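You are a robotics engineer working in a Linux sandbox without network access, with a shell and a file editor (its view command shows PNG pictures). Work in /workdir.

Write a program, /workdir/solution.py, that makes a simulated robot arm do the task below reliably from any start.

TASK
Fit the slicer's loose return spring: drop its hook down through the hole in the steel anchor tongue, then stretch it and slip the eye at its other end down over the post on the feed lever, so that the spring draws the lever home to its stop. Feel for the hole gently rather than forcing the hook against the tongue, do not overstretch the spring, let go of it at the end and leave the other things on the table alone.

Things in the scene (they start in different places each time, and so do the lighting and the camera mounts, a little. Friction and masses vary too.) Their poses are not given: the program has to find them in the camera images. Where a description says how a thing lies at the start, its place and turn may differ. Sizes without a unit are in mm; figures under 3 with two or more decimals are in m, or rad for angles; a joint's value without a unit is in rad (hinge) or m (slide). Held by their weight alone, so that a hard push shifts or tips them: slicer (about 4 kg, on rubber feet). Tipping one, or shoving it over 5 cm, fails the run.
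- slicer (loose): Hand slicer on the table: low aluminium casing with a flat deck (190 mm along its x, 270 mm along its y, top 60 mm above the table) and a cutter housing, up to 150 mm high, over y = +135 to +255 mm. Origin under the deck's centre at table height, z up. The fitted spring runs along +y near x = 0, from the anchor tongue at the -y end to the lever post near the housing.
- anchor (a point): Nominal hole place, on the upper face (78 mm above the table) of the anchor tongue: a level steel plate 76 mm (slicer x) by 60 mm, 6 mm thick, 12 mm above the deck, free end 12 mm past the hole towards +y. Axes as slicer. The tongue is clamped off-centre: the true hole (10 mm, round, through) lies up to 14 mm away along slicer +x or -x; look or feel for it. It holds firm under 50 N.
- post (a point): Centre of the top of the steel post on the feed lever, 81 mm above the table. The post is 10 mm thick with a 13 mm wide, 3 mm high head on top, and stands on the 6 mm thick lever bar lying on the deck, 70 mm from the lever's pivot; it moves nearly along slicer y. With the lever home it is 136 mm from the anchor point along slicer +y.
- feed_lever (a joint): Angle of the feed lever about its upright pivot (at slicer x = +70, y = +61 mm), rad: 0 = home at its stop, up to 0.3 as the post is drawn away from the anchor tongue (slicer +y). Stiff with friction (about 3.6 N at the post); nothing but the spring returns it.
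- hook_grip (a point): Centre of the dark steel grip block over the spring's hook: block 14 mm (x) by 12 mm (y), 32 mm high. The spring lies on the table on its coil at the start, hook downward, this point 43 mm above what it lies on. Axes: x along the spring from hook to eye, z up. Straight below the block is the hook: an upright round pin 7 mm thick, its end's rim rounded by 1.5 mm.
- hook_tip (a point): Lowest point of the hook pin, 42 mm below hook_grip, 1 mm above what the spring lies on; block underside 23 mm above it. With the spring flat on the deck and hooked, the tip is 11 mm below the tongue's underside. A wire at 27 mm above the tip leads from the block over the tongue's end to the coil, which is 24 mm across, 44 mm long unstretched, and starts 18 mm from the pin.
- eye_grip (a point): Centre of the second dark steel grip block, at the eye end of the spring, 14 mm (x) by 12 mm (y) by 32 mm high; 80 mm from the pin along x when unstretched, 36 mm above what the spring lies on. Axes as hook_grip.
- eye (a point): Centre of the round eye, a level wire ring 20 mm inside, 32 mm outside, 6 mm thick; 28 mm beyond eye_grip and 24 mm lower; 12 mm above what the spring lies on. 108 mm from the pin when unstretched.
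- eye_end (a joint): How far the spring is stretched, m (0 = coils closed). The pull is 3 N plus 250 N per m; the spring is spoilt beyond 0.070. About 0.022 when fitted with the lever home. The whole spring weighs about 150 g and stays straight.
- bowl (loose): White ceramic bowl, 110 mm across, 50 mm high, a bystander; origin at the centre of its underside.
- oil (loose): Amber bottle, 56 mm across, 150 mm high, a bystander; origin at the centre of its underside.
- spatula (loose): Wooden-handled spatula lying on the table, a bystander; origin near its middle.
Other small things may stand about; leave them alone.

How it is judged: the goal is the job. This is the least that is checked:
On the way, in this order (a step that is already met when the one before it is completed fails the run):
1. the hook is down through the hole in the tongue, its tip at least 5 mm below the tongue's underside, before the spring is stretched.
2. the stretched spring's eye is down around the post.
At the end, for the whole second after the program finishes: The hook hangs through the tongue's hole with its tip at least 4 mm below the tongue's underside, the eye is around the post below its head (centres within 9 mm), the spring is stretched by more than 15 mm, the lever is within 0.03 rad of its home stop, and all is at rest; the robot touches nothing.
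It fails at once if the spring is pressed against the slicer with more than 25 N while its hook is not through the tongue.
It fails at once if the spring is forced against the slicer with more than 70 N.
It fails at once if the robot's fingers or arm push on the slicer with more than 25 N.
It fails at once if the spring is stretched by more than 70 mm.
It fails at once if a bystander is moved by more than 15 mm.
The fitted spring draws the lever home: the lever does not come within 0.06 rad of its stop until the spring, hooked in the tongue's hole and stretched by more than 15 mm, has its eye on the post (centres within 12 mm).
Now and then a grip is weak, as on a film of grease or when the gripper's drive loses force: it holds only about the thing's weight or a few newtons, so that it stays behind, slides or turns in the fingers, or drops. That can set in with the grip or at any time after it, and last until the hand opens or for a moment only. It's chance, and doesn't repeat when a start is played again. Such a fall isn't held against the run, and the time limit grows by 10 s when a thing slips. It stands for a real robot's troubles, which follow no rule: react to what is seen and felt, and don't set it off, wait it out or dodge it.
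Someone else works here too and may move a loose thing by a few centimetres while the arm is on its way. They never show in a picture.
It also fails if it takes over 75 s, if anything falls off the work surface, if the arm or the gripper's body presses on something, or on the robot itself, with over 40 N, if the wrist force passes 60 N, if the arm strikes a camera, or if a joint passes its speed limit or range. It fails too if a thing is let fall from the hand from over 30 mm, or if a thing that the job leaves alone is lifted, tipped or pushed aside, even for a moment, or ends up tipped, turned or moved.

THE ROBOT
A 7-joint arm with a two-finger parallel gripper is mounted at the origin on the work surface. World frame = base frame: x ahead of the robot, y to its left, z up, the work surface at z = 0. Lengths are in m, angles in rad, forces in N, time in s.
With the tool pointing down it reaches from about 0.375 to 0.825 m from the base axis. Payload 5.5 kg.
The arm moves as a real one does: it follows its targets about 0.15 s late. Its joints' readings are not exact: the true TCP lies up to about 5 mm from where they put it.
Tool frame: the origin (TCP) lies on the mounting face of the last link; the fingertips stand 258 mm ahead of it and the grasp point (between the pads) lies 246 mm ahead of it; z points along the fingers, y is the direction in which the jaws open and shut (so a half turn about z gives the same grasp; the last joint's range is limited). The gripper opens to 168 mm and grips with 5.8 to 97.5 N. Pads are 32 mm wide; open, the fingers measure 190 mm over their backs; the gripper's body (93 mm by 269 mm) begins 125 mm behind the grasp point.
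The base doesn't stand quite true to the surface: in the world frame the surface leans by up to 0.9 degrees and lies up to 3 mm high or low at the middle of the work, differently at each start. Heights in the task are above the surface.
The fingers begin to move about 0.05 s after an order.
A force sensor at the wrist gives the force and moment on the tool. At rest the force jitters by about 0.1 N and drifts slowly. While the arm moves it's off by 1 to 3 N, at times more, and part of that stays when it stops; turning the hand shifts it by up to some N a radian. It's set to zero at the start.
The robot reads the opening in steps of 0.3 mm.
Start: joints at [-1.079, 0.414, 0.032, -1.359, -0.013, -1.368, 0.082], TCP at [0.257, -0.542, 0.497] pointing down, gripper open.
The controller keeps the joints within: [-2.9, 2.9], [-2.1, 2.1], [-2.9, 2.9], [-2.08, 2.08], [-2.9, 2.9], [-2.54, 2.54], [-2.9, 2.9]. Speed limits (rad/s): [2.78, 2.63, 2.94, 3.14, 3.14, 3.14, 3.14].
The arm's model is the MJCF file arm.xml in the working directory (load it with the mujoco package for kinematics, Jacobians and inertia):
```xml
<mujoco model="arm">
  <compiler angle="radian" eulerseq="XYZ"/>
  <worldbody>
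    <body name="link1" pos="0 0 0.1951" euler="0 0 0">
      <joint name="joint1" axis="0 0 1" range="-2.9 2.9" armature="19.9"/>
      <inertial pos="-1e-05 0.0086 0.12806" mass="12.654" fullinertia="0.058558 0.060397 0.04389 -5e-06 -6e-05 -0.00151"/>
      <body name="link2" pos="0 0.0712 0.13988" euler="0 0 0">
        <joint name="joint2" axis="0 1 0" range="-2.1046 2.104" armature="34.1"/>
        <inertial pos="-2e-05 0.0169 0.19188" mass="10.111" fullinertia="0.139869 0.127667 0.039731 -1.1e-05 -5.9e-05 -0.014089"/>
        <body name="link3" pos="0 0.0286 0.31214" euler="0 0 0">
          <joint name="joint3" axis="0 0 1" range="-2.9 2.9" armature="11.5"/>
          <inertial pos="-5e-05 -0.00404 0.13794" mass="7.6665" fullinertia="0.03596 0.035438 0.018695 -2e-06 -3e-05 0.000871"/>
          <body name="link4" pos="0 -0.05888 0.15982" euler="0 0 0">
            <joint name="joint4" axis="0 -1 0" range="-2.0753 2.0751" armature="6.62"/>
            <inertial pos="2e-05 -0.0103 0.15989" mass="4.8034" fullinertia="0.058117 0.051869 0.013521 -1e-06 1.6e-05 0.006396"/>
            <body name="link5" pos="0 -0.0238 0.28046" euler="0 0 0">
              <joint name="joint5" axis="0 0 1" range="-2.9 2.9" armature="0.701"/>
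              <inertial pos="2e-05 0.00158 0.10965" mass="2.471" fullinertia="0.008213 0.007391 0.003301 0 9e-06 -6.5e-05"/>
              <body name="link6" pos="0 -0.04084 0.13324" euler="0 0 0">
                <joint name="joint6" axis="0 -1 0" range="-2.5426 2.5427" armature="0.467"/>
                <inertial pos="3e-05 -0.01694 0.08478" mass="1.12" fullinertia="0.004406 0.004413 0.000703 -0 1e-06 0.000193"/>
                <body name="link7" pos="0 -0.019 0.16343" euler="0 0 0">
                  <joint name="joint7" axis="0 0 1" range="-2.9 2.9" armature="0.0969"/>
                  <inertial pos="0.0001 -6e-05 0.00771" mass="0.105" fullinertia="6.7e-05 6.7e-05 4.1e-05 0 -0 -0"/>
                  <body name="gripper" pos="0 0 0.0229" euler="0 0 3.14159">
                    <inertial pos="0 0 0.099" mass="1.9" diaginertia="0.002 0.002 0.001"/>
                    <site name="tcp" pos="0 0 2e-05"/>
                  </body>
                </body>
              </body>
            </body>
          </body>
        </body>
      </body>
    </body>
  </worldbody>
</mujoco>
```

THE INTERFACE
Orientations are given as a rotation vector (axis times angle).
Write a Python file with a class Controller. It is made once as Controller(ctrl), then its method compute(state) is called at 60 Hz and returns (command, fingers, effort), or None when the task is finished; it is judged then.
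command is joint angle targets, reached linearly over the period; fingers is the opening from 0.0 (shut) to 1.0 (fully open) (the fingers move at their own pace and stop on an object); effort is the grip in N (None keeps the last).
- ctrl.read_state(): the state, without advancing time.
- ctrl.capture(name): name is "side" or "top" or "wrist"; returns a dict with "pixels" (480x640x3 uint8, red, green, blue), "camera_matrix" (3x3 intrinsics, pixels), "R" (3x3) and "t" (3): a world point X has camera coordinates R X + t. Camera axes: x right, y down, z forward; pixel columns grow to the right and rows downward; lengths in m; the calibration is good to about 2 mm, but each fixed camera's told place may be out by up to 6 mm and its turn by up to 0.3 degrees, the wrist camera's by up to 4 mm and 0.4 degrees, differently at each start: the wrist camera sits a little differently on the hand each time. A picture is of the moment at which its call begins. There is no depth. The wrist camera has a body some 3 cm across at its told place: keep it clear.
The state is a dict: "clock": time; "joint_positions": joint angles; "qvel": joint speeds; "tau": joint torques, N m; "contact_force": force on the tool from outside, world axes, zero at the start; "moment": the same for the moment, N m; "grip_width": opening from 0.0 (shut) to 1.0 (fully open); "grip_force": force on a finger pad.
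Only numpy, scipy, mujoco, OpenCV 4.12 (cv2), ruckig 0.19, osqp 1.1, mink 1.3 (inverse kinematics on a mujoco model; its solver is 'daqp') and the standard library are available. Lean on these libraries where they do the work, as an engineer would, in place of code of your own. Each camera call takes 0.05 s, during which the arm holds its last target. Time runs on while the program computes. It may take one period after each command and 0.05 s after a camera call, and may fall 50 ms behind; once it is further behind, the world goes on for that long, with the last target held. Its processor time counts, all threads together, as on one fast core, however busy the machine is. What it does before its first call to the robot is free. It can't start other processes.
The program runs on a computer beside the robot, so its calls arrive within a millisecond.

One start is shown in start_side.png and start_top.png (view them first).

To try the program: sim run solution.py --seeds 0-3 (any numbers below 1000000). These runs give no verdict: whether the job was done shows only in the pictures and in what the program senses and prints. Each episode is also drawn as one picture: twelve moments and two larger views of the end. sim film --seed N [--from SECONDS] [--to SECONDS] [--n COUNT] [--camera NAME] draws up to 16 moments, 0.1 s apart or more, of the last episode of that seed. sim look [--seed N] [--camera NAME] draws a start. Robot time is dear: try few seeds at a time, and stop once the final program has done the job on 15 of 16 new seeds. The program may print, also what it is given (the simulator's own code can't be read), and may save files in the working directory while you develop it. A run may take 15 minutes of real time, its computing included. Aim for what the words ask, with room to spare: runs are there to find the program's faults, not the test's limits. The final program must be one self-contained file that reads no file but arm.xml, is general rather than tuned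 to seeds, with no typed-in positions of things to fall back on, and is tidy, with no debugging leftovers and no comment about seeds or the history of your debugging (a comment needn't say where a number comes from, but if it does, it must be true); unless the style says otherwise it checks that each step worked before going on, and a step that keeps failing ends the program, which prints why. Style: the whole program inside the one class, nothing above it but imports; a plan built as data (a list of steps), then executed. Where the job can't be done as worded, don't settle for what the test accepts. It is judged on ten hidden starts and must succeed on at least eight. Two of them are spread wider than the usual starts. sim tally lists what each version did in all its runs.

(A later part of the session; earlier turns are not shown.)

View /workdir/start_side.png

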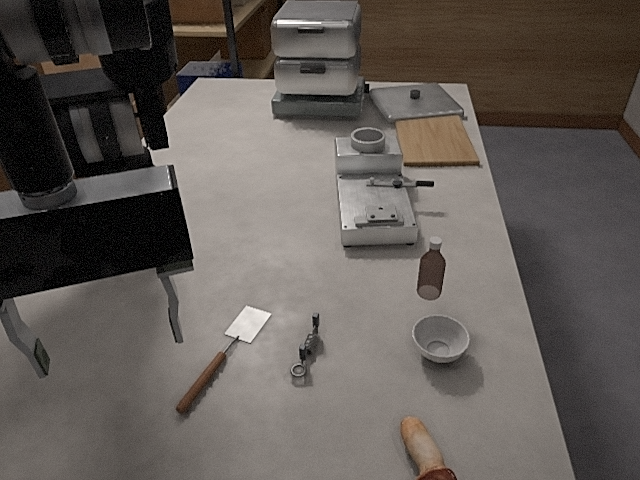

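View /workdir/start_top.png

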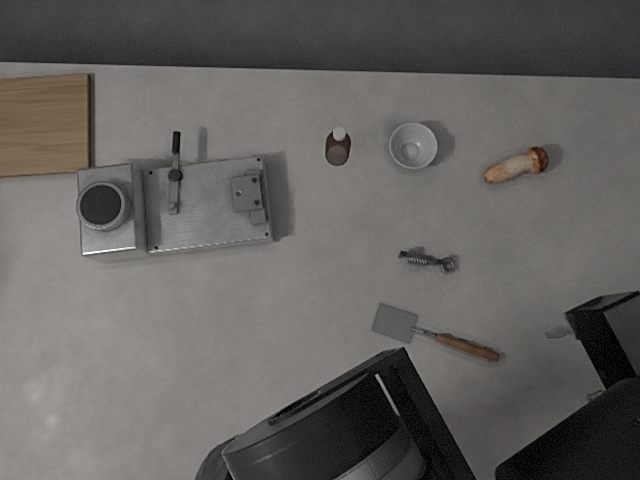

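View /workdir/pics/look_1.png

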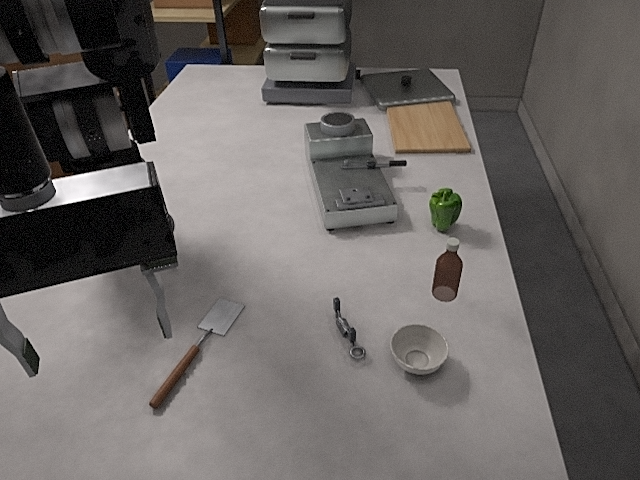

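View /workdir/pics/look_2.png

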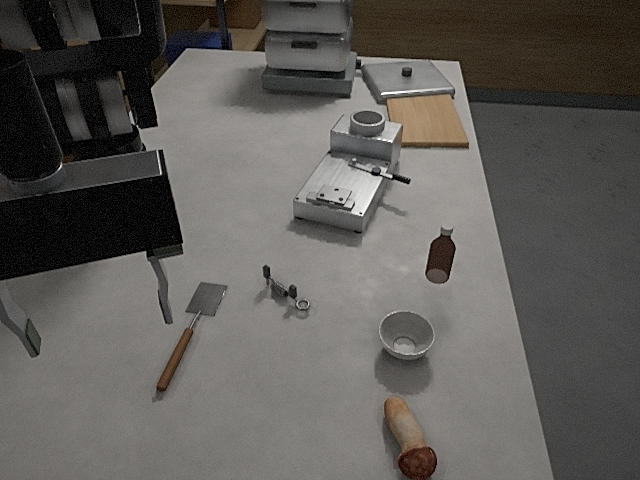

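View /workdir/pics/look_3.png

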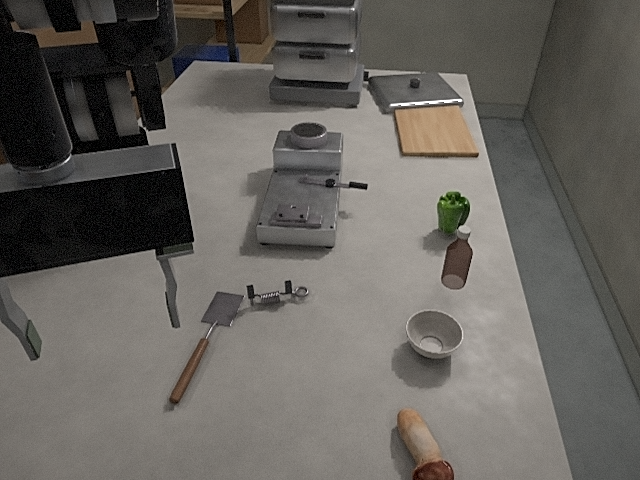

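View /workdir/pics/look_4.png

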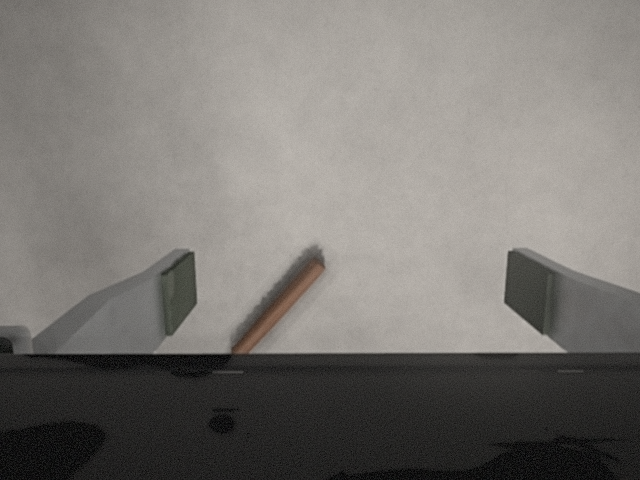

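```bash
mkdir -p /workdir/dev /workdir/data; cd /workdir; cat > dev/p0.py <<'E'
import numpy as np, mujoco, pickle, time, os
class Controller:
    def __init__(s, ctrl):
        np.set_printoptions(precision=4, suppress=True)
        m=mujoco.MjModel.from_xml_path('arm.xml'); d=mujoco.MjData(m)
        st=ctrl.read_state(); print(st)
        d.qpos[:]=st['joint_positions']; mujoco.mj_kinematics(m,d)
        R=d.site_xmat[0].reshape(3,3); p=d.site_xpos[0]; print(R,p)
        out={}
        for n in ('side','top','wrist'):
            c=ctrl.capture(n); out[n]=c
            C=-c['R'].T@c['t']; print(n,c['camera_matrix'],c['R'],C, c.keys())
        print('in tool',R.T@(C-p), R.T@c['R'].T)
        pickle.dump(out,open('data/s_%d.pkl'%len(os.listdir('data')),'wb'))
    def compute(s,st): return None
E
sim run dev/p0.py --seeds 0-1; ls data pics
```

```text
seed 0: ran (1.45 s)
  peaks (forces smoothed over 0.04 s; joint_speed as a share of its limit): {'wrist_N': 0.07, 'joint_speed': 0.0}
  printed:
    {'clock': 0.0, 'joint_positions': array([-1.0785,  0.4145,  0.0322, -1.3597, -0.0131, -1.3685,  0.0815]), 'qvel': array([-0.0022, -0.0008, -0.0018, -0.0001,  0.0009,  0.0035,  0.0005]), 'tau': array([ -0.386 , -88.4094,  -3.6521,  29.1686,  -2.1888,   0.0644,
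             0.0076]), 'contact_force': array([0., 0., 0.]), 'moment': array([-0.0018, -0.0011, -0.0027]), 'grip_force': 0.0, 'grip_width': 1.0002385496183206}
    [[ 0.4285 -0.9035 -0.0004]
     [-0.9035 -0.4285  0.0009]
     [-0.001  -0.     -1.    ]] [ 0.2571 -0.5421  0.496 ]
    side [[500.0786   0.     327.7223]
     [  0.     500.0786 236.0519]
     [  0.       0.       1.    ]] [[ 0.9925  0.1223  0.0079]
     [ 0.0811 -0.6064 -0.791 ]
     [-0.0919  0.7857 -0.6117]] [ 0.6286 -0.9811  0.7747] dict_keys(['pixels', 'camera_matrix', 'R', 't'])
    top [[542.6666   0.     317.7825]
     [  0.     542.6666 236.9059]
     [  0.       0.       1.    ]] [[-0.0073 -1.     -0.0066]
     [-0.9824  0.0084 -0.1867]
     [ 0.1868  0.0051 -0.9824]] [ 0.3097 -0.096   1.2009] dict_keys(['pixels', 'camera_matrix', 'R', 't'])
    wrist [[453.8332   0.     318.5419]
     [  0.     453.8332 234.1291]
     [  0.       0.       1.    ]] [[-0.904  -0.4276 -0.0009]
     [-0.4197  0.887   0.1924]
     [-0.0814  0.1744 -0.9813]] [ 0.3037 -0.5964  0.4751] dict_keys(['pixels', 'camera_matrix', 'R', 't'])
    in tool [ 0.0691 -0.0188  0.0209] [[-0.0011 -0.9815 -0.1915]
     [ 1.     -0.0009 -0.0011]
     [ 0.0009 -0.1915  0.9815]]
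seed 1: ran (1.45 s)
  peaks (forces smoothed over 0.04 s; joint_speed as a share of its limit): {'wrist_N': 0.04, 'joint_speed': 0.0}
  printed:
    {'clock': 0.0, 'joint_positions': array([-1.0785,  0.4146,  0.0321, -1.3598, -0.0131, -1.3684,  0.0815]), 'qvel': array([-0.0019, -0.0001,  0.0022,  0.0019,  0.0017,  0.0015,  0.0006]), 'tau': array([  0.7136, -69.6784,  -3.1893,  29.1482,  -1.664 ,   0.0554,
             0.0074]), 'contact_force': array([0., 0., 0.]), 'moment': array([ 0.0026, -0.006 ,  0.0018]), 'grip_force': 0.0, 'grip_width': 1.0002385496183206}
    [[ 0.4285 -0.9035 -0.0004]
     [-0.9035 -0.4285  0.0009]
     [-0.0009 -0.     -1.    ]] [ 0.2571 -0.5421  0.496 ]
    side [[500.0786   0.     327.7223]
     [  0.     500.0786 236.0519]
     [  0.       0.       1.    ]] [[ 0.9943  0.1005 -0.0348]
     [ 0.0363 -0.6282 -0.7772]
     [-0.1     0.7715 -0.6283]] [ 0.6375 -0.9593  0.7942] dict_keys(['pixels', 'camera_matrix', 'R', 't'])
    top [[542.6666   0.     317.7825]
     [  0.     542.6666 236.9059]
     [  0.       0.       1.    ]] [[-0.0202 -0.9998 -0.0024]
     [-0.9831  0.0203 -0.182 ]
     [ 0.182  -0.0013 -0.9833]] [ 0.3061 -0.0747  1.2226] dict_keys(['pixels', 'camera_matrix', 'R', 't'])
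    wrist [[453.8332   0.     318.5419]
     [  0.     453.8332 234.1291]
     [  0.       0.       1.    ]] [[-0.904  -0.4275 -0.0009]
     [-0.4197  0.887   0.1924]
     [-0.0814  0.1744 -0.9813]] [ 0.3037 -0.5964  0.4751] dict_keys(['pixels', 'camera_matrix', 'R', 't'])
    in tool [ 0.0691 -0.0188  0.0209] [[-0.0011 -0.9815 -0.1915]
     [ 1.     -0.0009 -0.0011]
     [ 0.0009 -0.1915  0.9815]]
2 run
data:
s_0.pkl
s_1.pkl

pics:
look_1.png
look_2.png
look_3.png
look_4.png
```

```bash
cd /workdir; for s in $(seq 2 17); do sim look --seed $s --camera top; done | tail -1; python -c "
import cv2,numpy as np
ims=[cv2.imread(f'pics/look_{i}.png')[30:400,0:600] for i in range(5,21)]
for k in range(2):
  a=ims[k*8:k*8+8]+[ims[0]*0]
  cv2.imwrite(f'data/m{k}.png',np.vstack([np.hstack(a[i*3:i*3+3]) for i in range(3)]))
"
```

View /workdir/data/m0.png

View /workdir/data/m1.png

```text
picture: /workdir/pics/look_20.png
```

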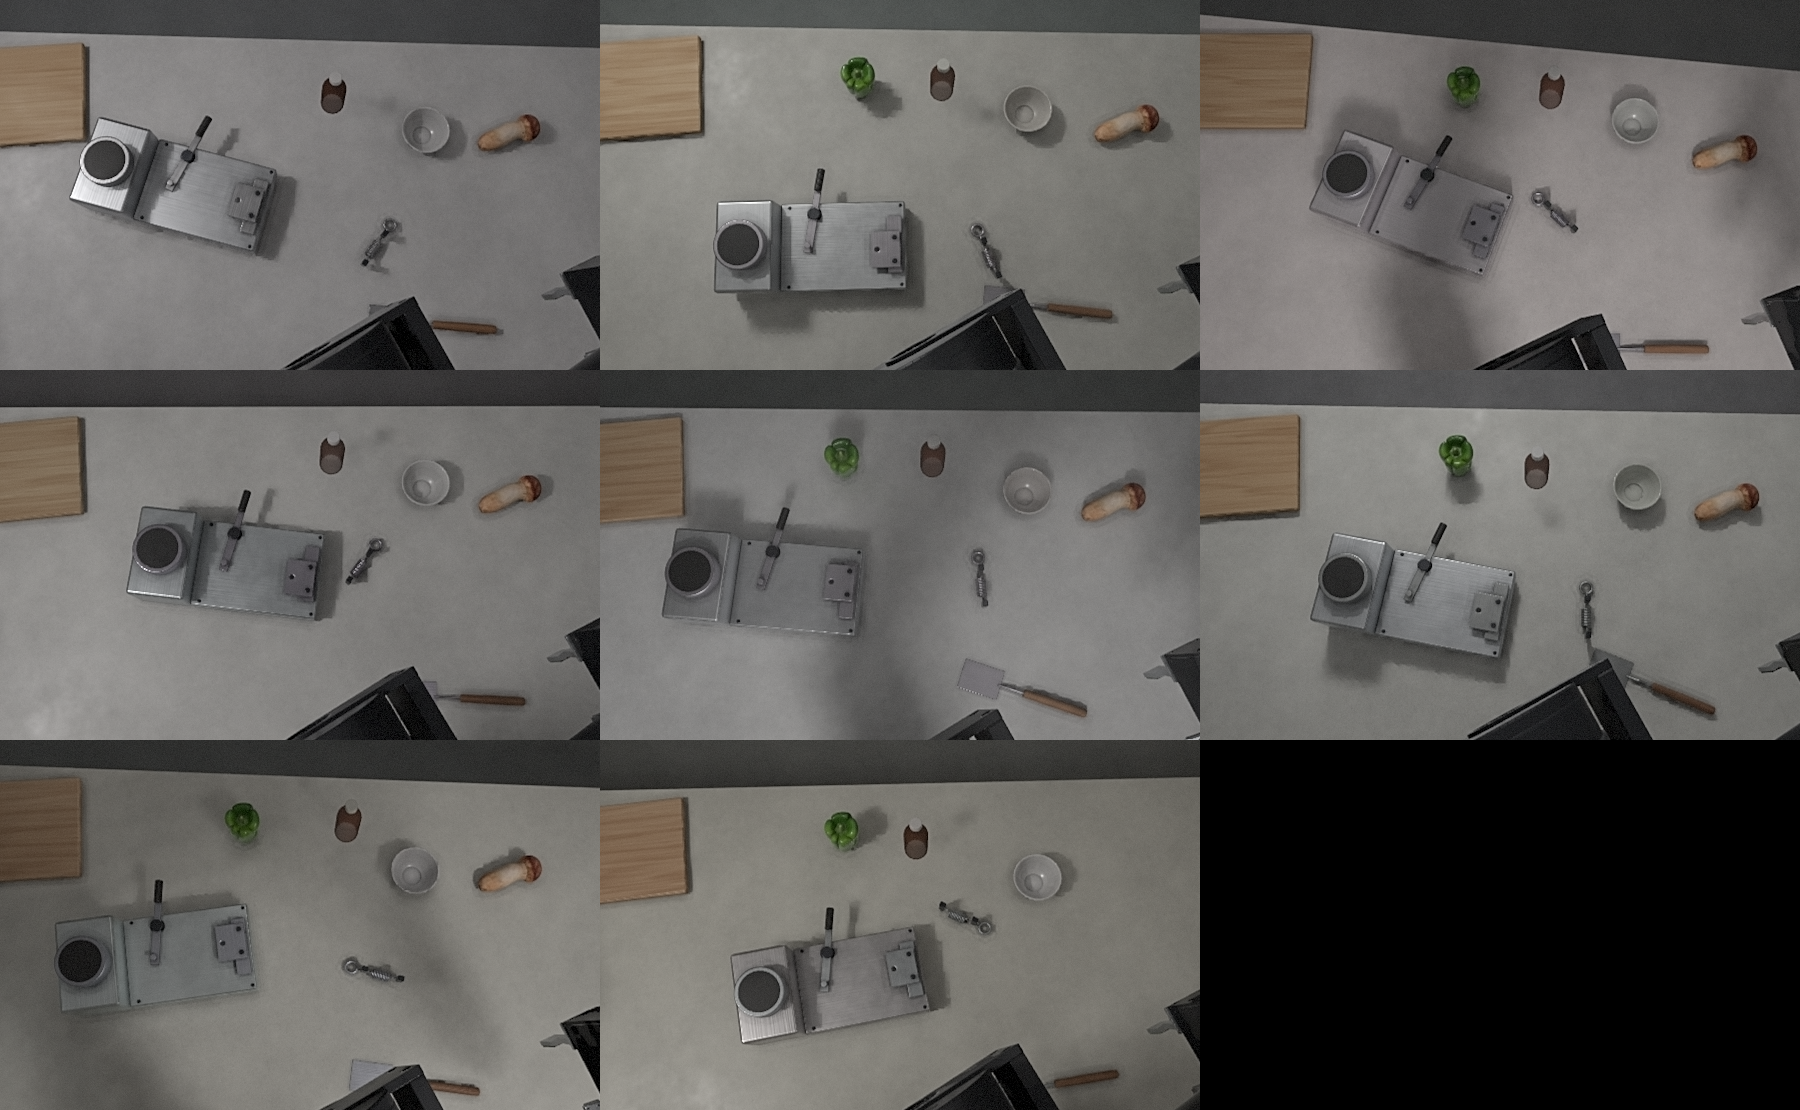

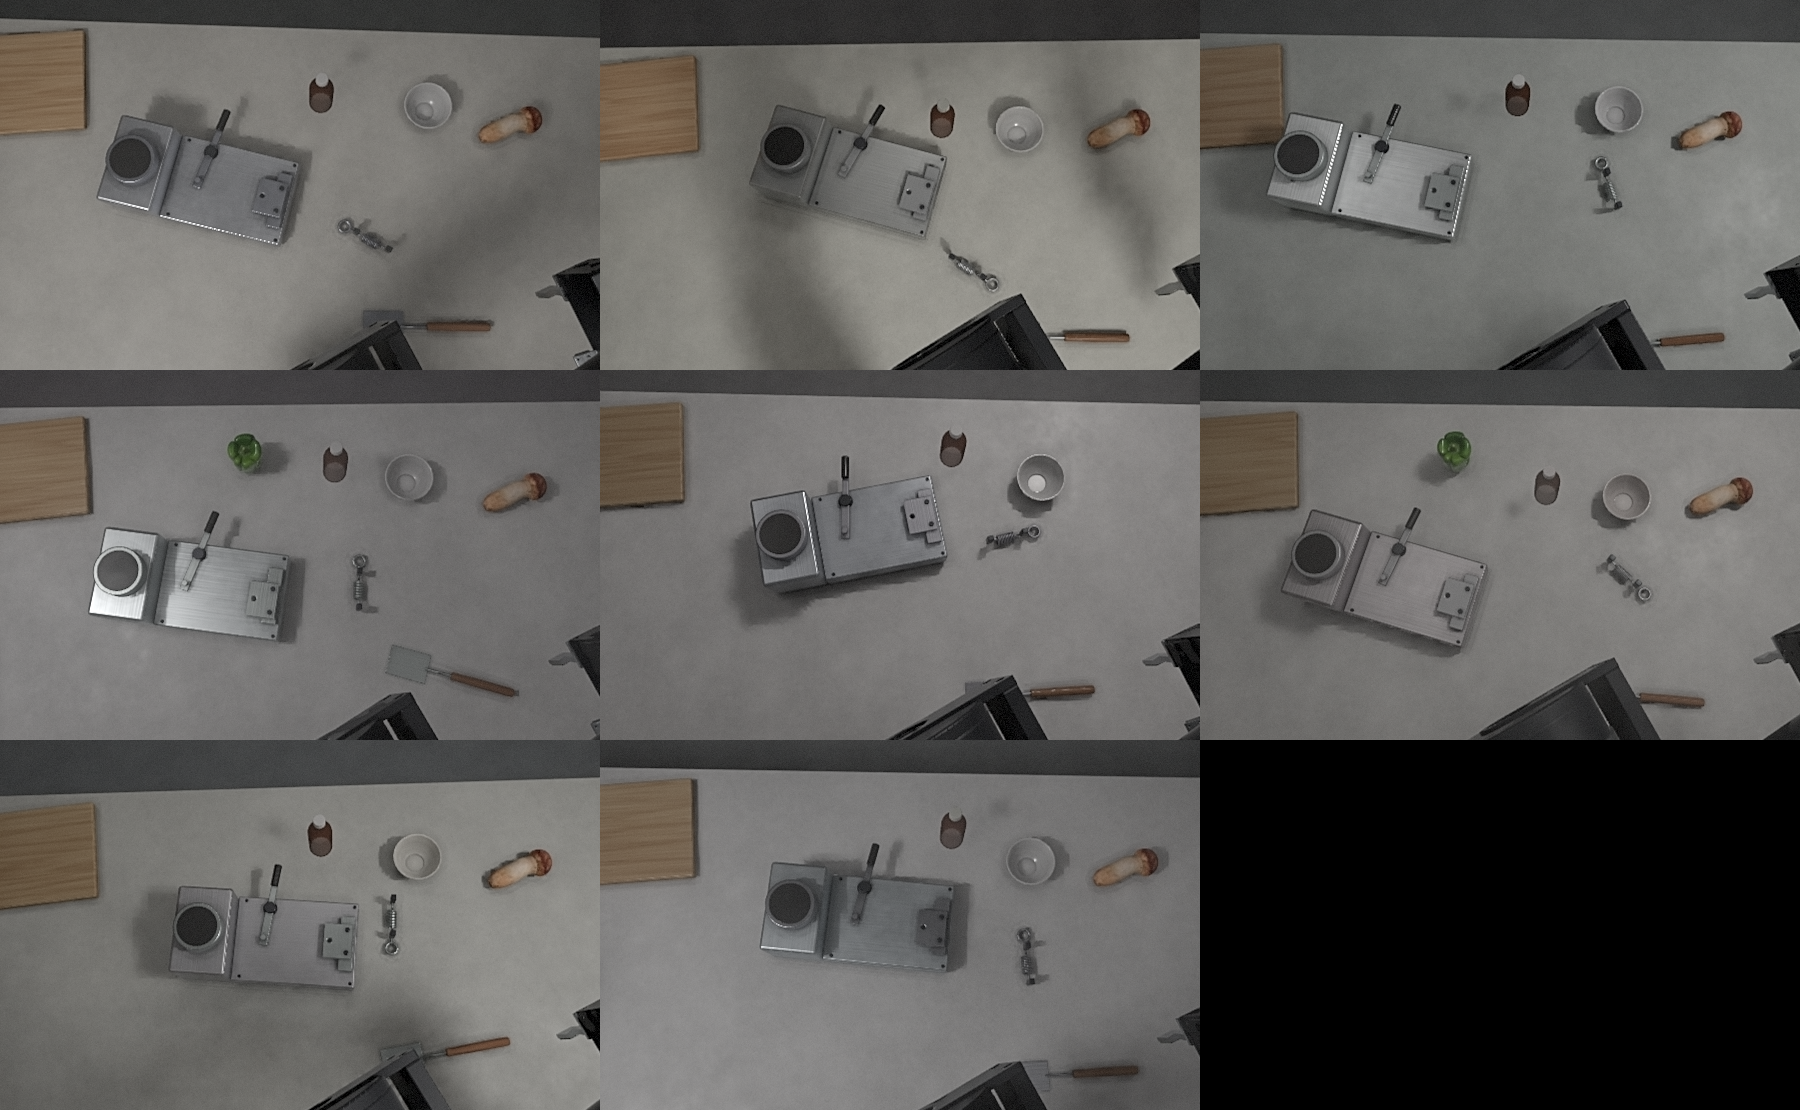

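```bash
cd /workdir; cat > dev/base.py <<'E'
import numpy as np, mujoco, mink, ruckig, pickle, cv2, time
from scipy.spatial.transform import Rotation as Rot
class Controller:
    def __init__(s, ctrl):
        np.set_printoptions(precision=4, suppress=True, linewidth=200)
        s.m=mujoco.MjModel.from_xml_path('arm.xml'); s.d=mujoco.MjData(s.m)
        s.cfg=mink.Configuration(s.m)
        s.task=mink.FrameTask('tcp','site',1.0,0.5,lm_damping=0.0)
        s.post=mink.PostureTask(s.m,[0,0,0.02,0,0,0,0]); s.post.set_target(np.zeros(7))
        s.lim=[mink.ConfigurationLimit(s.m,min_distance_from_limits=0.04)]
        s.ctrl=ctrl; s.st=ctrl.read_state(); s.q=s.st['joint_positions'].copy(); s.cfg.update(s.q)
        R,p=s.fk(s.q); s.pose=np.r_[p+R[:,2]*0.246,np.arctan2(R[1,0],R[0,0]),0]
        s.open=1.0; s.eff=40; s.gen=s.run(); s.shots=[]; s.log=[]
    def fk(s,q):
        s.d.qpos[:]=q; mujoco.mj_kinematics(s.m,s.d); return s.d.site_xmat[0].reshape(3,3).copy(), s.d.site_xpos[0].copy()
    def ik(s,pose):
        R=Rot.from_euler('ZYX',[pose[3],-pose[4],np.pi]).as_matrix()
        s.task.set_target(mink.SE3.from_rotation_and_translation(mink.SO3.from_matrix(R),pose[:3]-R[:,2]*0.246))
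        for i in range(2):
            v=mink.solve_ik(s.cfg,[s.task,s.post],1/60,'daqp',1e-6,limits=s.lim); s.cfg.integrate_inplace(v,1/60)
        s.q=s.cfg.q.copy(); s.pose=np.array(pose)
    def move(s,goal,v=0.4):
        o=ruckig.Ruckig(5,1/60); i=ruckig.InputParameter(5); tr=ruckig.Trajectory(5)
        i.current_position=list(s.pose); i.target_position=list(goal); i.max_velocity=[v]*3+[1.6,0.5]; i.max_acceleration=[1.0]*3+[4,2]; i.max_jerk=[6]*3+[25,10]
        i.synchronization=ruckig.Synchronization.Phase
        o.calculate(i,tr)
        for t in np.arange(1/60,tr.duration+1/60,1/60):
            s.ik(np.array(tr.at_time(min(t,tr.duration))[0])); yield
    def wait(s,t):
        for i in range(int(t*60)): yield
    def shot(s,n='wrist'):
        st=s.ctrl.read_state(); c=s.ctrl.capture(n); c['st']=st; c['fk']=s.fk(st['joint_positions']); c['pose']=s.pose.copy(); s.shots.append(c); return c
    def compute(s,st):
        s.st=st
        R,p=s.fk(st['joint_positions'])
        s.log.append(np.r_[st['clock'],s.pose,p+R[:,2]*0.246,st['contact_force'],st['moment'],st['grip_width'],st['grip_force']])
        try: next(s.gen)
        except StopIteration:
            pickle.dump((s.shots,np.array(s.log)),open(s.out,'wb')); return None
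        return s.q,s.open,s.eff
    def back(s,c,u,v,z):
        C=-c['R'].T@c['t']; r=c['R'].T@np.linalg.solve(c['camera_matrix'],[u,v,1]); return C+r*(z-C[2])/r[2]
E
cat dev/base.py > dev/p1.py; cat >> dev/p1.py <<'E'
    out='data/p1.pkl'
    def run(s):
        c=s.shot('top')
        hook=s.back(c,403,254,0.05); eye=s.back(c,449,265,0.012); hole=s.back(c,240,192,0.078); post=s.back(c,174,207,0.081)
        print(hook,eye,hole,post)
        ys=np.arctan2(*(eye-hook)[1::-1]); yl=np.pi/2+0.09
        ex=np.array([np.cos(ys),np.sin(ys),0]); ey=np.array([np.cos(yl),np.sin(yl),0]); el=np.array([np.sin(yl),-np.cos(yl),0])
        s.open=0.6
        yield from s.move(np.r_[hook[:2],0.22,ys,0])
        for p,z in ((hook,0.2),(hook,0.10)):
            yield from s.move(np.r_[p[:2],z,ys,0]); yield from s.wait(0.5); s.shot()
        yield from s.move(np.r_[hook[:2],0.22,ys,0])
        for p,z,y in ((hole+0.05*ey,0.28,yl),(hole-0.04*ey,0.18,yl),(hole-0.04*ey,0.12,yl),(hole+0.07*ey,0.13,yl),(hole+0.07*ey+0.06*el,0.20,yl),(hole+0.07*ey-0.08*el,0.20,yl),(hole+0.12*ey,0.20,yl-np.pi),(hole+0.22*ey,0.24,yl)):
            yield from s.move(np.r_[p[:2],z,y,0]); yield from s.wait(0.5); s.shot()
E
sim run dev/p1.py --seeds 0; python -c "
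import pickle,cv2,numpy as np
sh,log=pickle.load(open('data/p1.pkl','rb'))
im=[c['pixels'][:,:,::-1] for c in sh[1:]]
cv2.imwrite('data/v.png',np.vstack([np.hstack([a[:370] for a in (im+[im[0]*0]*2)[i*3:i*3+3]]) for i in range(4)]))
"
```

View /workdir/data/v.png

```text
seed 0: ran (22.12 s)
  peaks (forces smoothed over 0.04 s; joint_speed as a share of its limit): {'wrist_N': 2.91, 'joint_speed': 0.59}
  printed:
    [ 0.4896 -0.2724  0.05  ] [ 0.4702 -0.3786  0.012 ] [0.6225 0.0758 0.078 ] [0.5899 0.2152 0.081 ]
seed 0 drawn, picture: /workdir/pics/film_3_0.png
1 run
```

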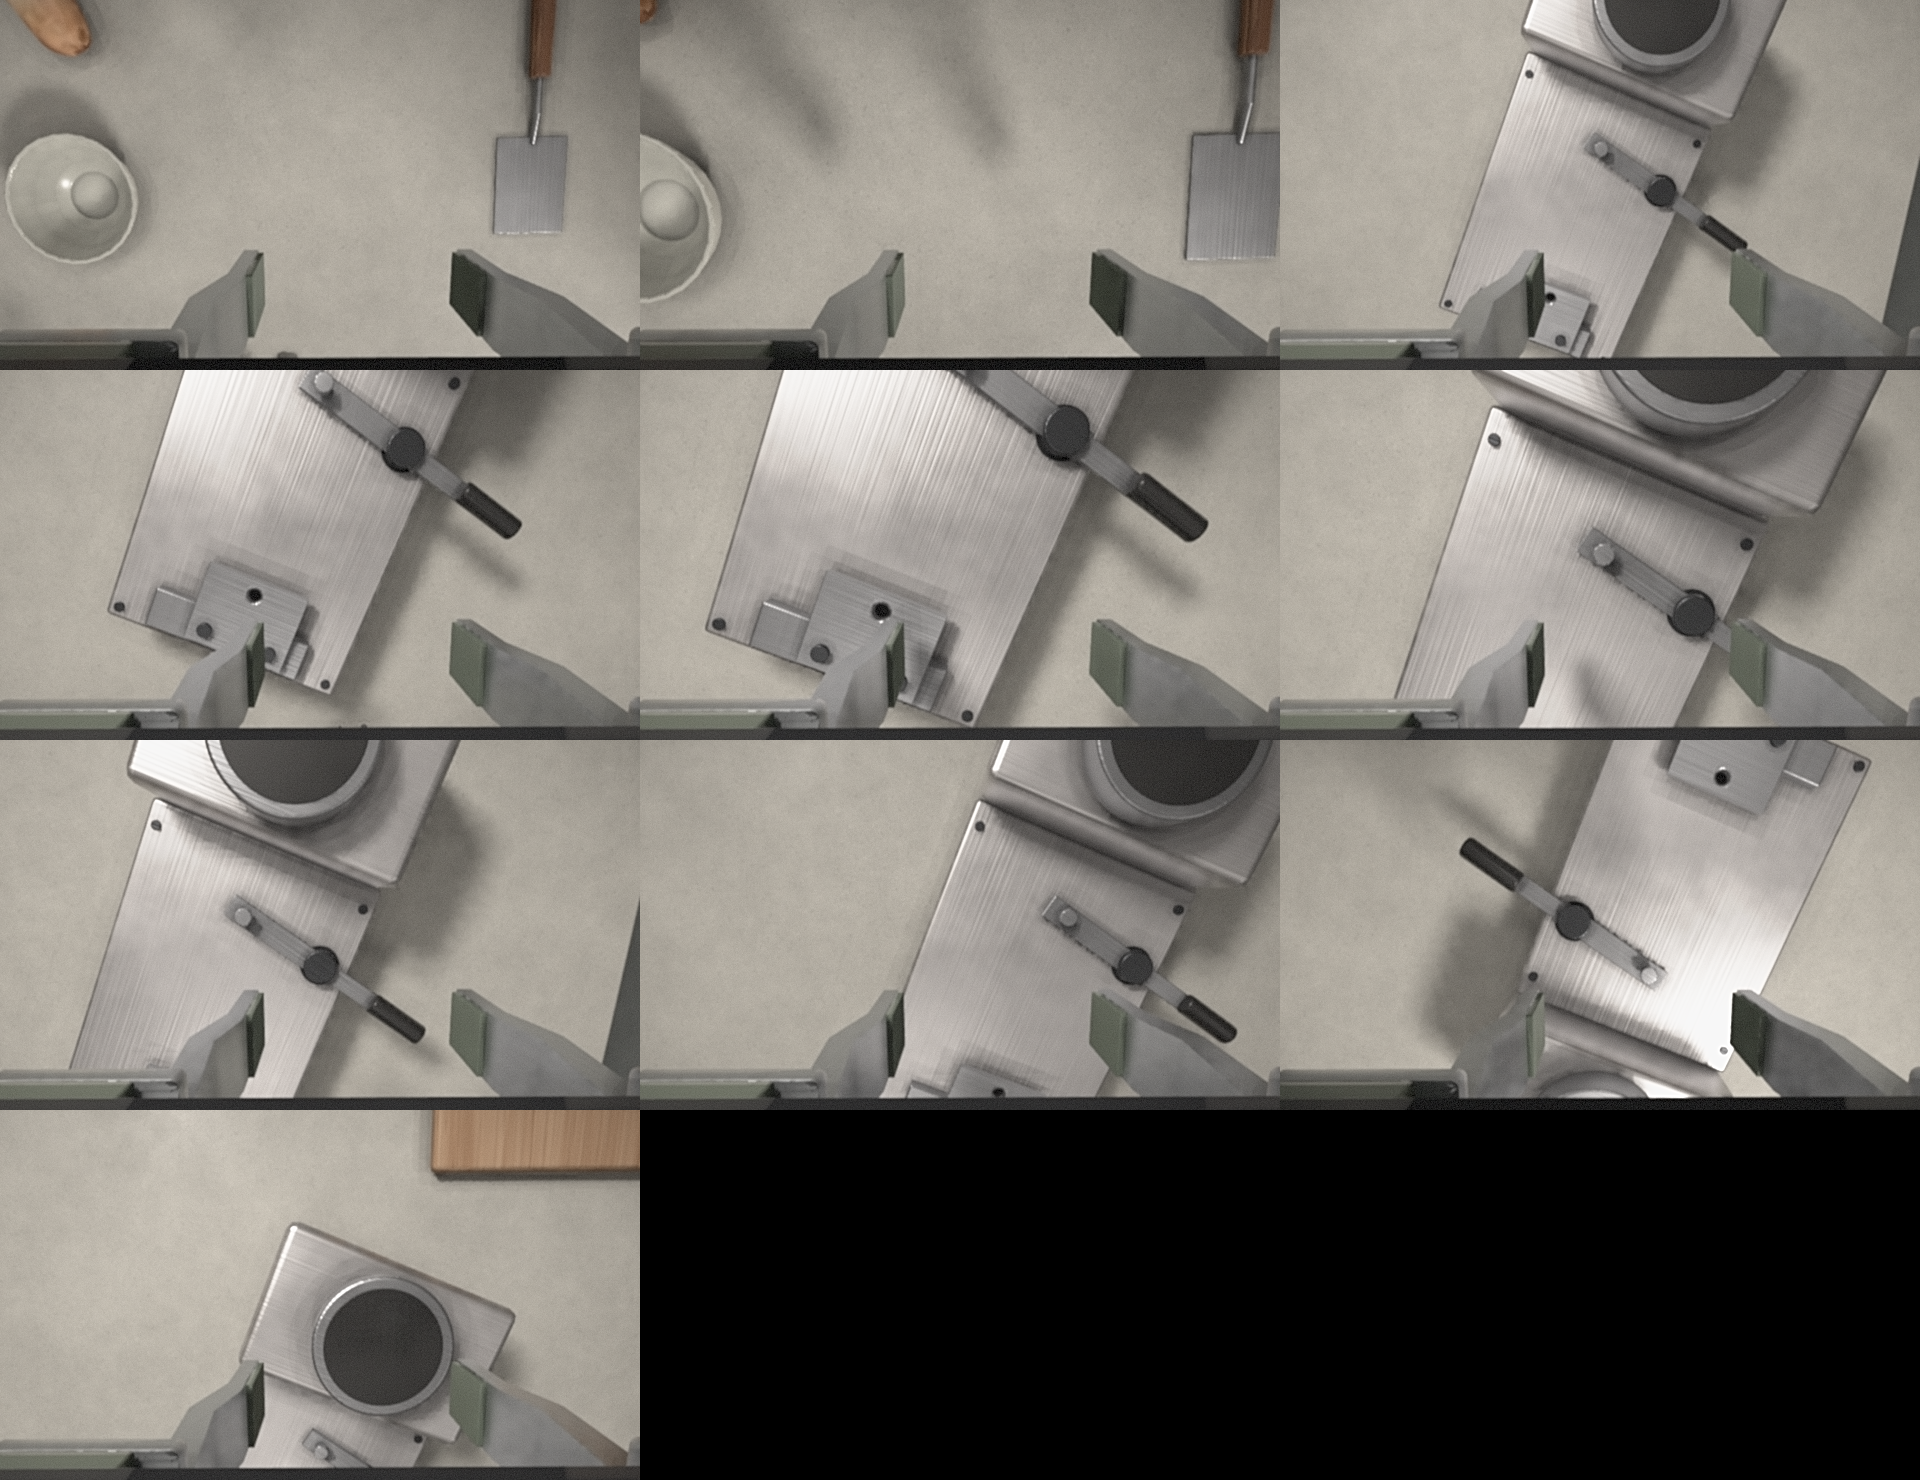

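```bash
cd /workdir; cat > dev/ba.py <<'E'
import pickle,cv2,numpy as np
from scipy.optimize import least_squares
from scipy.spatial.transform import Rotation as Rot
np.set_printoptions(precision=4,suppress=True)
sh,log=pickle.load(open('data/p1.pkl','rb'))
cv2.imwrite('data/v.png',cv2.resize(sh[0]['pixels'][:,:,::-1],None,fx=2,fy=2,interpolation=cv2.INTER_CUBIC))
obs={ # view index (in montage), montage px
'sFL':[(1529,74),(1494,440),(156,825),(980,826),(1724,1050)],
'sFR':[(1697,144),(454,383),(1746,544),(363,909),(1178,909),(1533,976),(418,1439)],
'sNL':[(1448,303),(119,607),(719,624),(1859,766)],
'sNR':[(325,684),(967,716)],
'hole':[(1550,297),(255,595),(881,610),(1721,777)],
'bL':[(204,630),(820,653)],
'bR':[(1560,341),(269,654)],
'piv':[(1661,189),(406,447),(1066,429),(1694,612),(320,965),(1135,965),(1574,920)],
'post':[(1601,149),(323,382),(1604,554),(243,916),(1068,917),(1650,975),(321,1452)],
'hend':[(515,531),(1200,533),(420,1035),(1232,1035),(1465,846)]}
O=[]
for k,(n,l) in enumerate(obs.items()):
  for (x,y) in l:
    i=1+(y//370)*3+x//640; u,v=x%640,y%370
    if n not in('post','hend'):
      g=cv2.cvtColor(sh[i]['pixels'],cv2.COLOR_RGB2GRAY).astype(float); r=22 if n=='piv' else 9
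      if n!='piv':
        p=g[v-r:v+r+1,u-r:u+r+1]; w=np.clip((np.median(p)+p.min())/2-p,0,8); Y,X=np.mgrid[-r:r+1,-r:r+1]; w=w*(X*X+Y*Y<=r*r)
        u,v=u+(w*X).sum()/w.sum(),v+(w*Y).sum()/w.sum()
    O.append((k,i,u,v))
def res(x):
  P=x[6:].reshape(-1,3); r=[]
  for k,i,u,v in O:
    c=sh[i]; X=Rot.from_rotvec(x[:3]).apply(c['R']@P[k]+c['t'])+x[3:6]; p=c['camera_matrix']@X; r+=list((p[:2]/p[2]-[u,v])*(0.3 if k>=7 else 1))
  return np.r_[r,x[:3]/0.005*.3,x[3:6]/0.002*.3]
s=least_squares(res,np.r_[np.zeros(6),np.tile([.55,.15,.06],len(obs))]); print(s.x[:6],np.std(s.fun))
P=dict(zip(obs,s.x[6:].reshape(-1,3)))
o=(P['sFL']+P['sFR']+P['sNL']+P['sNR'])/4; ey=P['sFL']+P['sFR']-P['sNL']-P['sNR']; ey/=np.linalg.norm(ey); ex=P['sFR']+P['sNR']-P['sFL']-P['sNL']; ex-=ey*(ex@ey); ex/=np.linalg.norm(ex); R=np.array([ex,ey,np.cross(ex,ey)]); print(o,R)
for n in P: print(n,(R@(P[n]-o))*1000+[0,0,60])
print(np.abs(log[:,1:4]-log[:,6:9])[[int(np.searchsorted(log[:,0],c['st']['clock']))-1 for c in sh[1:]]]*1000)
E
python dev/ba.py
```

View /workdir/data/v.png

```text
[ 0.0002 -0.0075  0.0055  0.0033  0.0008  0.0002] 0.4107195599508575
[0.5697 0.1129 0.064 ] [[ 0.9597 -0.281  -0.0064]
 [ 0.2811  0.9597  0.0045]
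 [ 0.0048 -0.0061  1.    ]]
sFL [-84.7539 119.974   58.6629]
sFR [ 84.7539 119.8605  61.3371]
sNL [ -84.9273 -119.4633   61.3371]
sNR [  84.9273 -120.3712   58.6629]
hole [  7.9165 -70.0891  73.4321]
bL [ -21.9571 -122.4325   29.6448]
bR [  31.544  -103.9846   88.8282]
piv [69.9818 67.1186 66.9111]
post [ 1.548  81.6811 80.0375]
hend [166.1582  43.5892  71.575 ]
[[0.1059 0.0593 0.3119]
 [0.1985 0.0701 0.2886]
 [0.0242 0.3686 0.1719]
 [0.0185 1.1292 0.0597]
 [0.0074 0.0778 0.2539]
 [0.0596 0.3618 0.0691]
 [0.4975 0.2353 0.6808]
 [0.2983 0.108  0.1401]
 [0.0751 0.0131 0.0445]
 [0.0104 0.0021 0.0195]]
```

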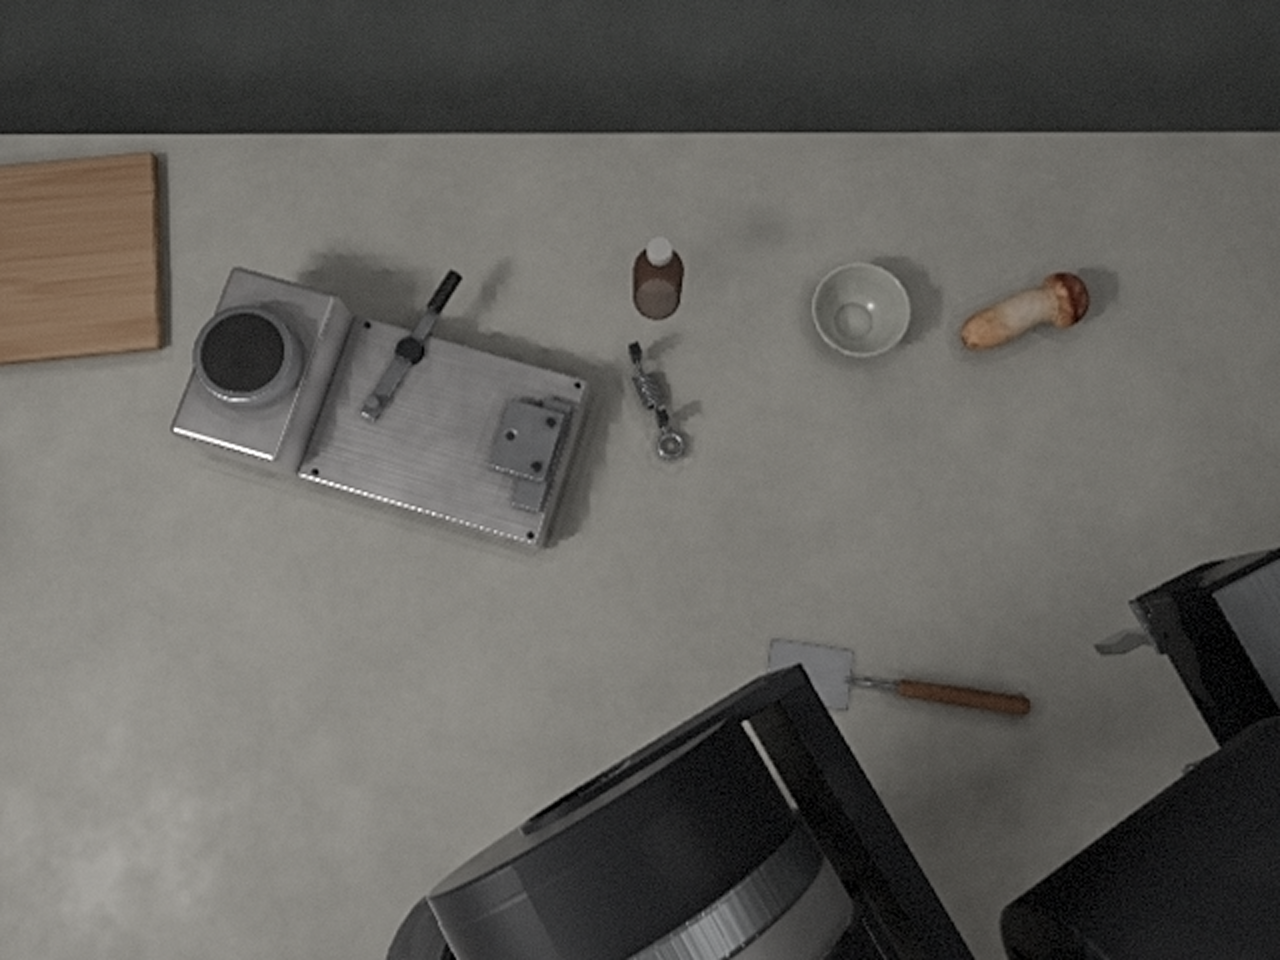

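```bash
cd /workdir; cat dev/base.py > dev/p2.py; cat >> dev/p2.py <<'E'
    out='data/p2.pkl'
    def run(s):
        c=s.shot('top')
        hook=s.back(c,317.3,175,0.05); eye=s.back(c,335,222,0.012); hole=np.array([0.5697,0.1129,0.078])+0.0079*np.array([.9597,-.281,0])-0.0701*np.array([.281,.9597,0])
        ys=np.arctan2(*(eye-hook)[1::-1]); yl=np.arctan2(.9597,.281); print(hook,eye,ys)
        ex=np.array([np.cos(ys),np.sin(ys),0]); ey=np.array([np.cos(yl),np.sin(yl),0])
        s.open=0.35
        yield from s.move(np.r_[hook[:2],0.22,ys,0])
        for p,z in ((hook,0.2),(hook,0.10),(hook,0.046)):
            yield from s.move(np.r_[p[:2],z,ys,0]); yield from s.wait(0.5); s.shot(); print(s.q)
        s.open=0; yield from s.wait(1.2); s.shot(); print(s.st)
        yield from s.move(np.r_[hook[:2],0.17,ys,0]); yield from s.wait(0.5); s.shot(); print(s.st)
        for p,z in ((hole-0.05*ey,0.17),(hole-0.025*ey,0.14),(hole,0.135)):
            yield from s.move(np.r_[p[:2],z,yl,0]); yield from s.wait(0.5); s.shot(); print(s.st['contact_force'],s.st['moment'])
        yield from s.wait(.5); f0=s.st['contact_force'].copy()
        p=s.pose.copy()
        while p[2]>0.09 and s.st['contact_force'][2]-f0[2]<4:
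            p[2]-=0.008/60; s.ik(p); yield
        print(p); yield from s.wait(1); s.shot(); print(s.st['contact_force']-f0)
        s.shot('top'); s.shot('side')
E
cat > dev/mont.py <<'E'
import pickle,cv2,numpy as np,sys
sh,log=pickle.load(open(sys.argv[1],'rb'))
im=[c['pixels'][:,:,::-1] for c in sh[1:]]; n=(len(im)+2)//3
cv2.imwrite('data/v.png',np.vstack([np.hstack([a[:370] for a in (im+[im[0]*0]*2)[i*3:i*3+3]]) for i in range(n)]))
E
sim run dev/p2.py --seeds 0; python dev/mont.py data/p2.pkl
```

View /workdir/data/v.png

```text
seed 0: ran (18.37 s)
  peaks (forces smoothed over 0.04 s; joint_speed as a share of its limit): {'wrist_N': 12.38, 'joint_speed': 0.76}
  printed:
    [ 0.6675 -0.0899  0.05  ] [ 0.5694 -0.1286  0.012 ] -2.7661252435713104
    [-0.0704  0.6054 -0.     -1.1865  0.     -1.3497  2.6957]
    [-0.0704  0.6762 -0.     -1.32    0.     -1.1454  2.6957]
    [-0.0704  0.7301 -0.     -1.3683  0.     -1.0432  2.6957]
    {'clock': 6.5833, 'joint_positions': array([-0.0706,  0.7301,  0.0003, -1.3684,  0.0001, -1.0431,  2.6959]), 'qvel': array([ 0.0008, -0.0005, -0.0037,  0.0003, -0.001 , -0.0011, -0.    ]), 'tau': array([  -8.3784, -119.373 ,   -6.2495,   16.6044,    1.2593,    3.6517,    0.49  ]), 'contact_force': array([ 5.7062, -8.8108, -0.6264]), 'moment': array([-0.2795, -0.1966,  0.0416]), 'grip_force': 39.97566136354635, 'grip_width': 0.07013358778625954}
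    {'clock': 8.0333, 'joint_positions': array([-0.0706,  0.6212,  0.0004, -1.2334,  0.0001, -1.2861,  2.6959]), 'qvel': array([ 0.0005, -0.0006,  0.0012,  0.0025, -0.    , -0.0013, -0.0008]), 'tau': array([ -5.7647, -70.2832, -11.4898,  38.4518,   0.4923,  -3.7825,   0.2195]), 'contact_force': array([ 5.7286, -8.9565, -1.7508]), 'moment': array([-0.277 , -0.2781,  0.0495]), 'grip_force': 39.96758479818496, 'grip_width': 0.07013358778625954}
    [ -7.0422 -11.5441  -1.4683] [-0.4693  0.271   0.1367]
    [ -7.084  -11.5207  -1.4786] [-0.479   0.2604  0.1342]
    [ -7.1623 -11.619   -1.6258] [-0.4842  0.278   0.1305]
    [0.5576 0.0434 0.1229 1.286  0.    ]
    [-2.5028 -0.5553 13.9038]
seed 0 drawn, picture: /workdir/pics/film_4_0.png
1 run
```

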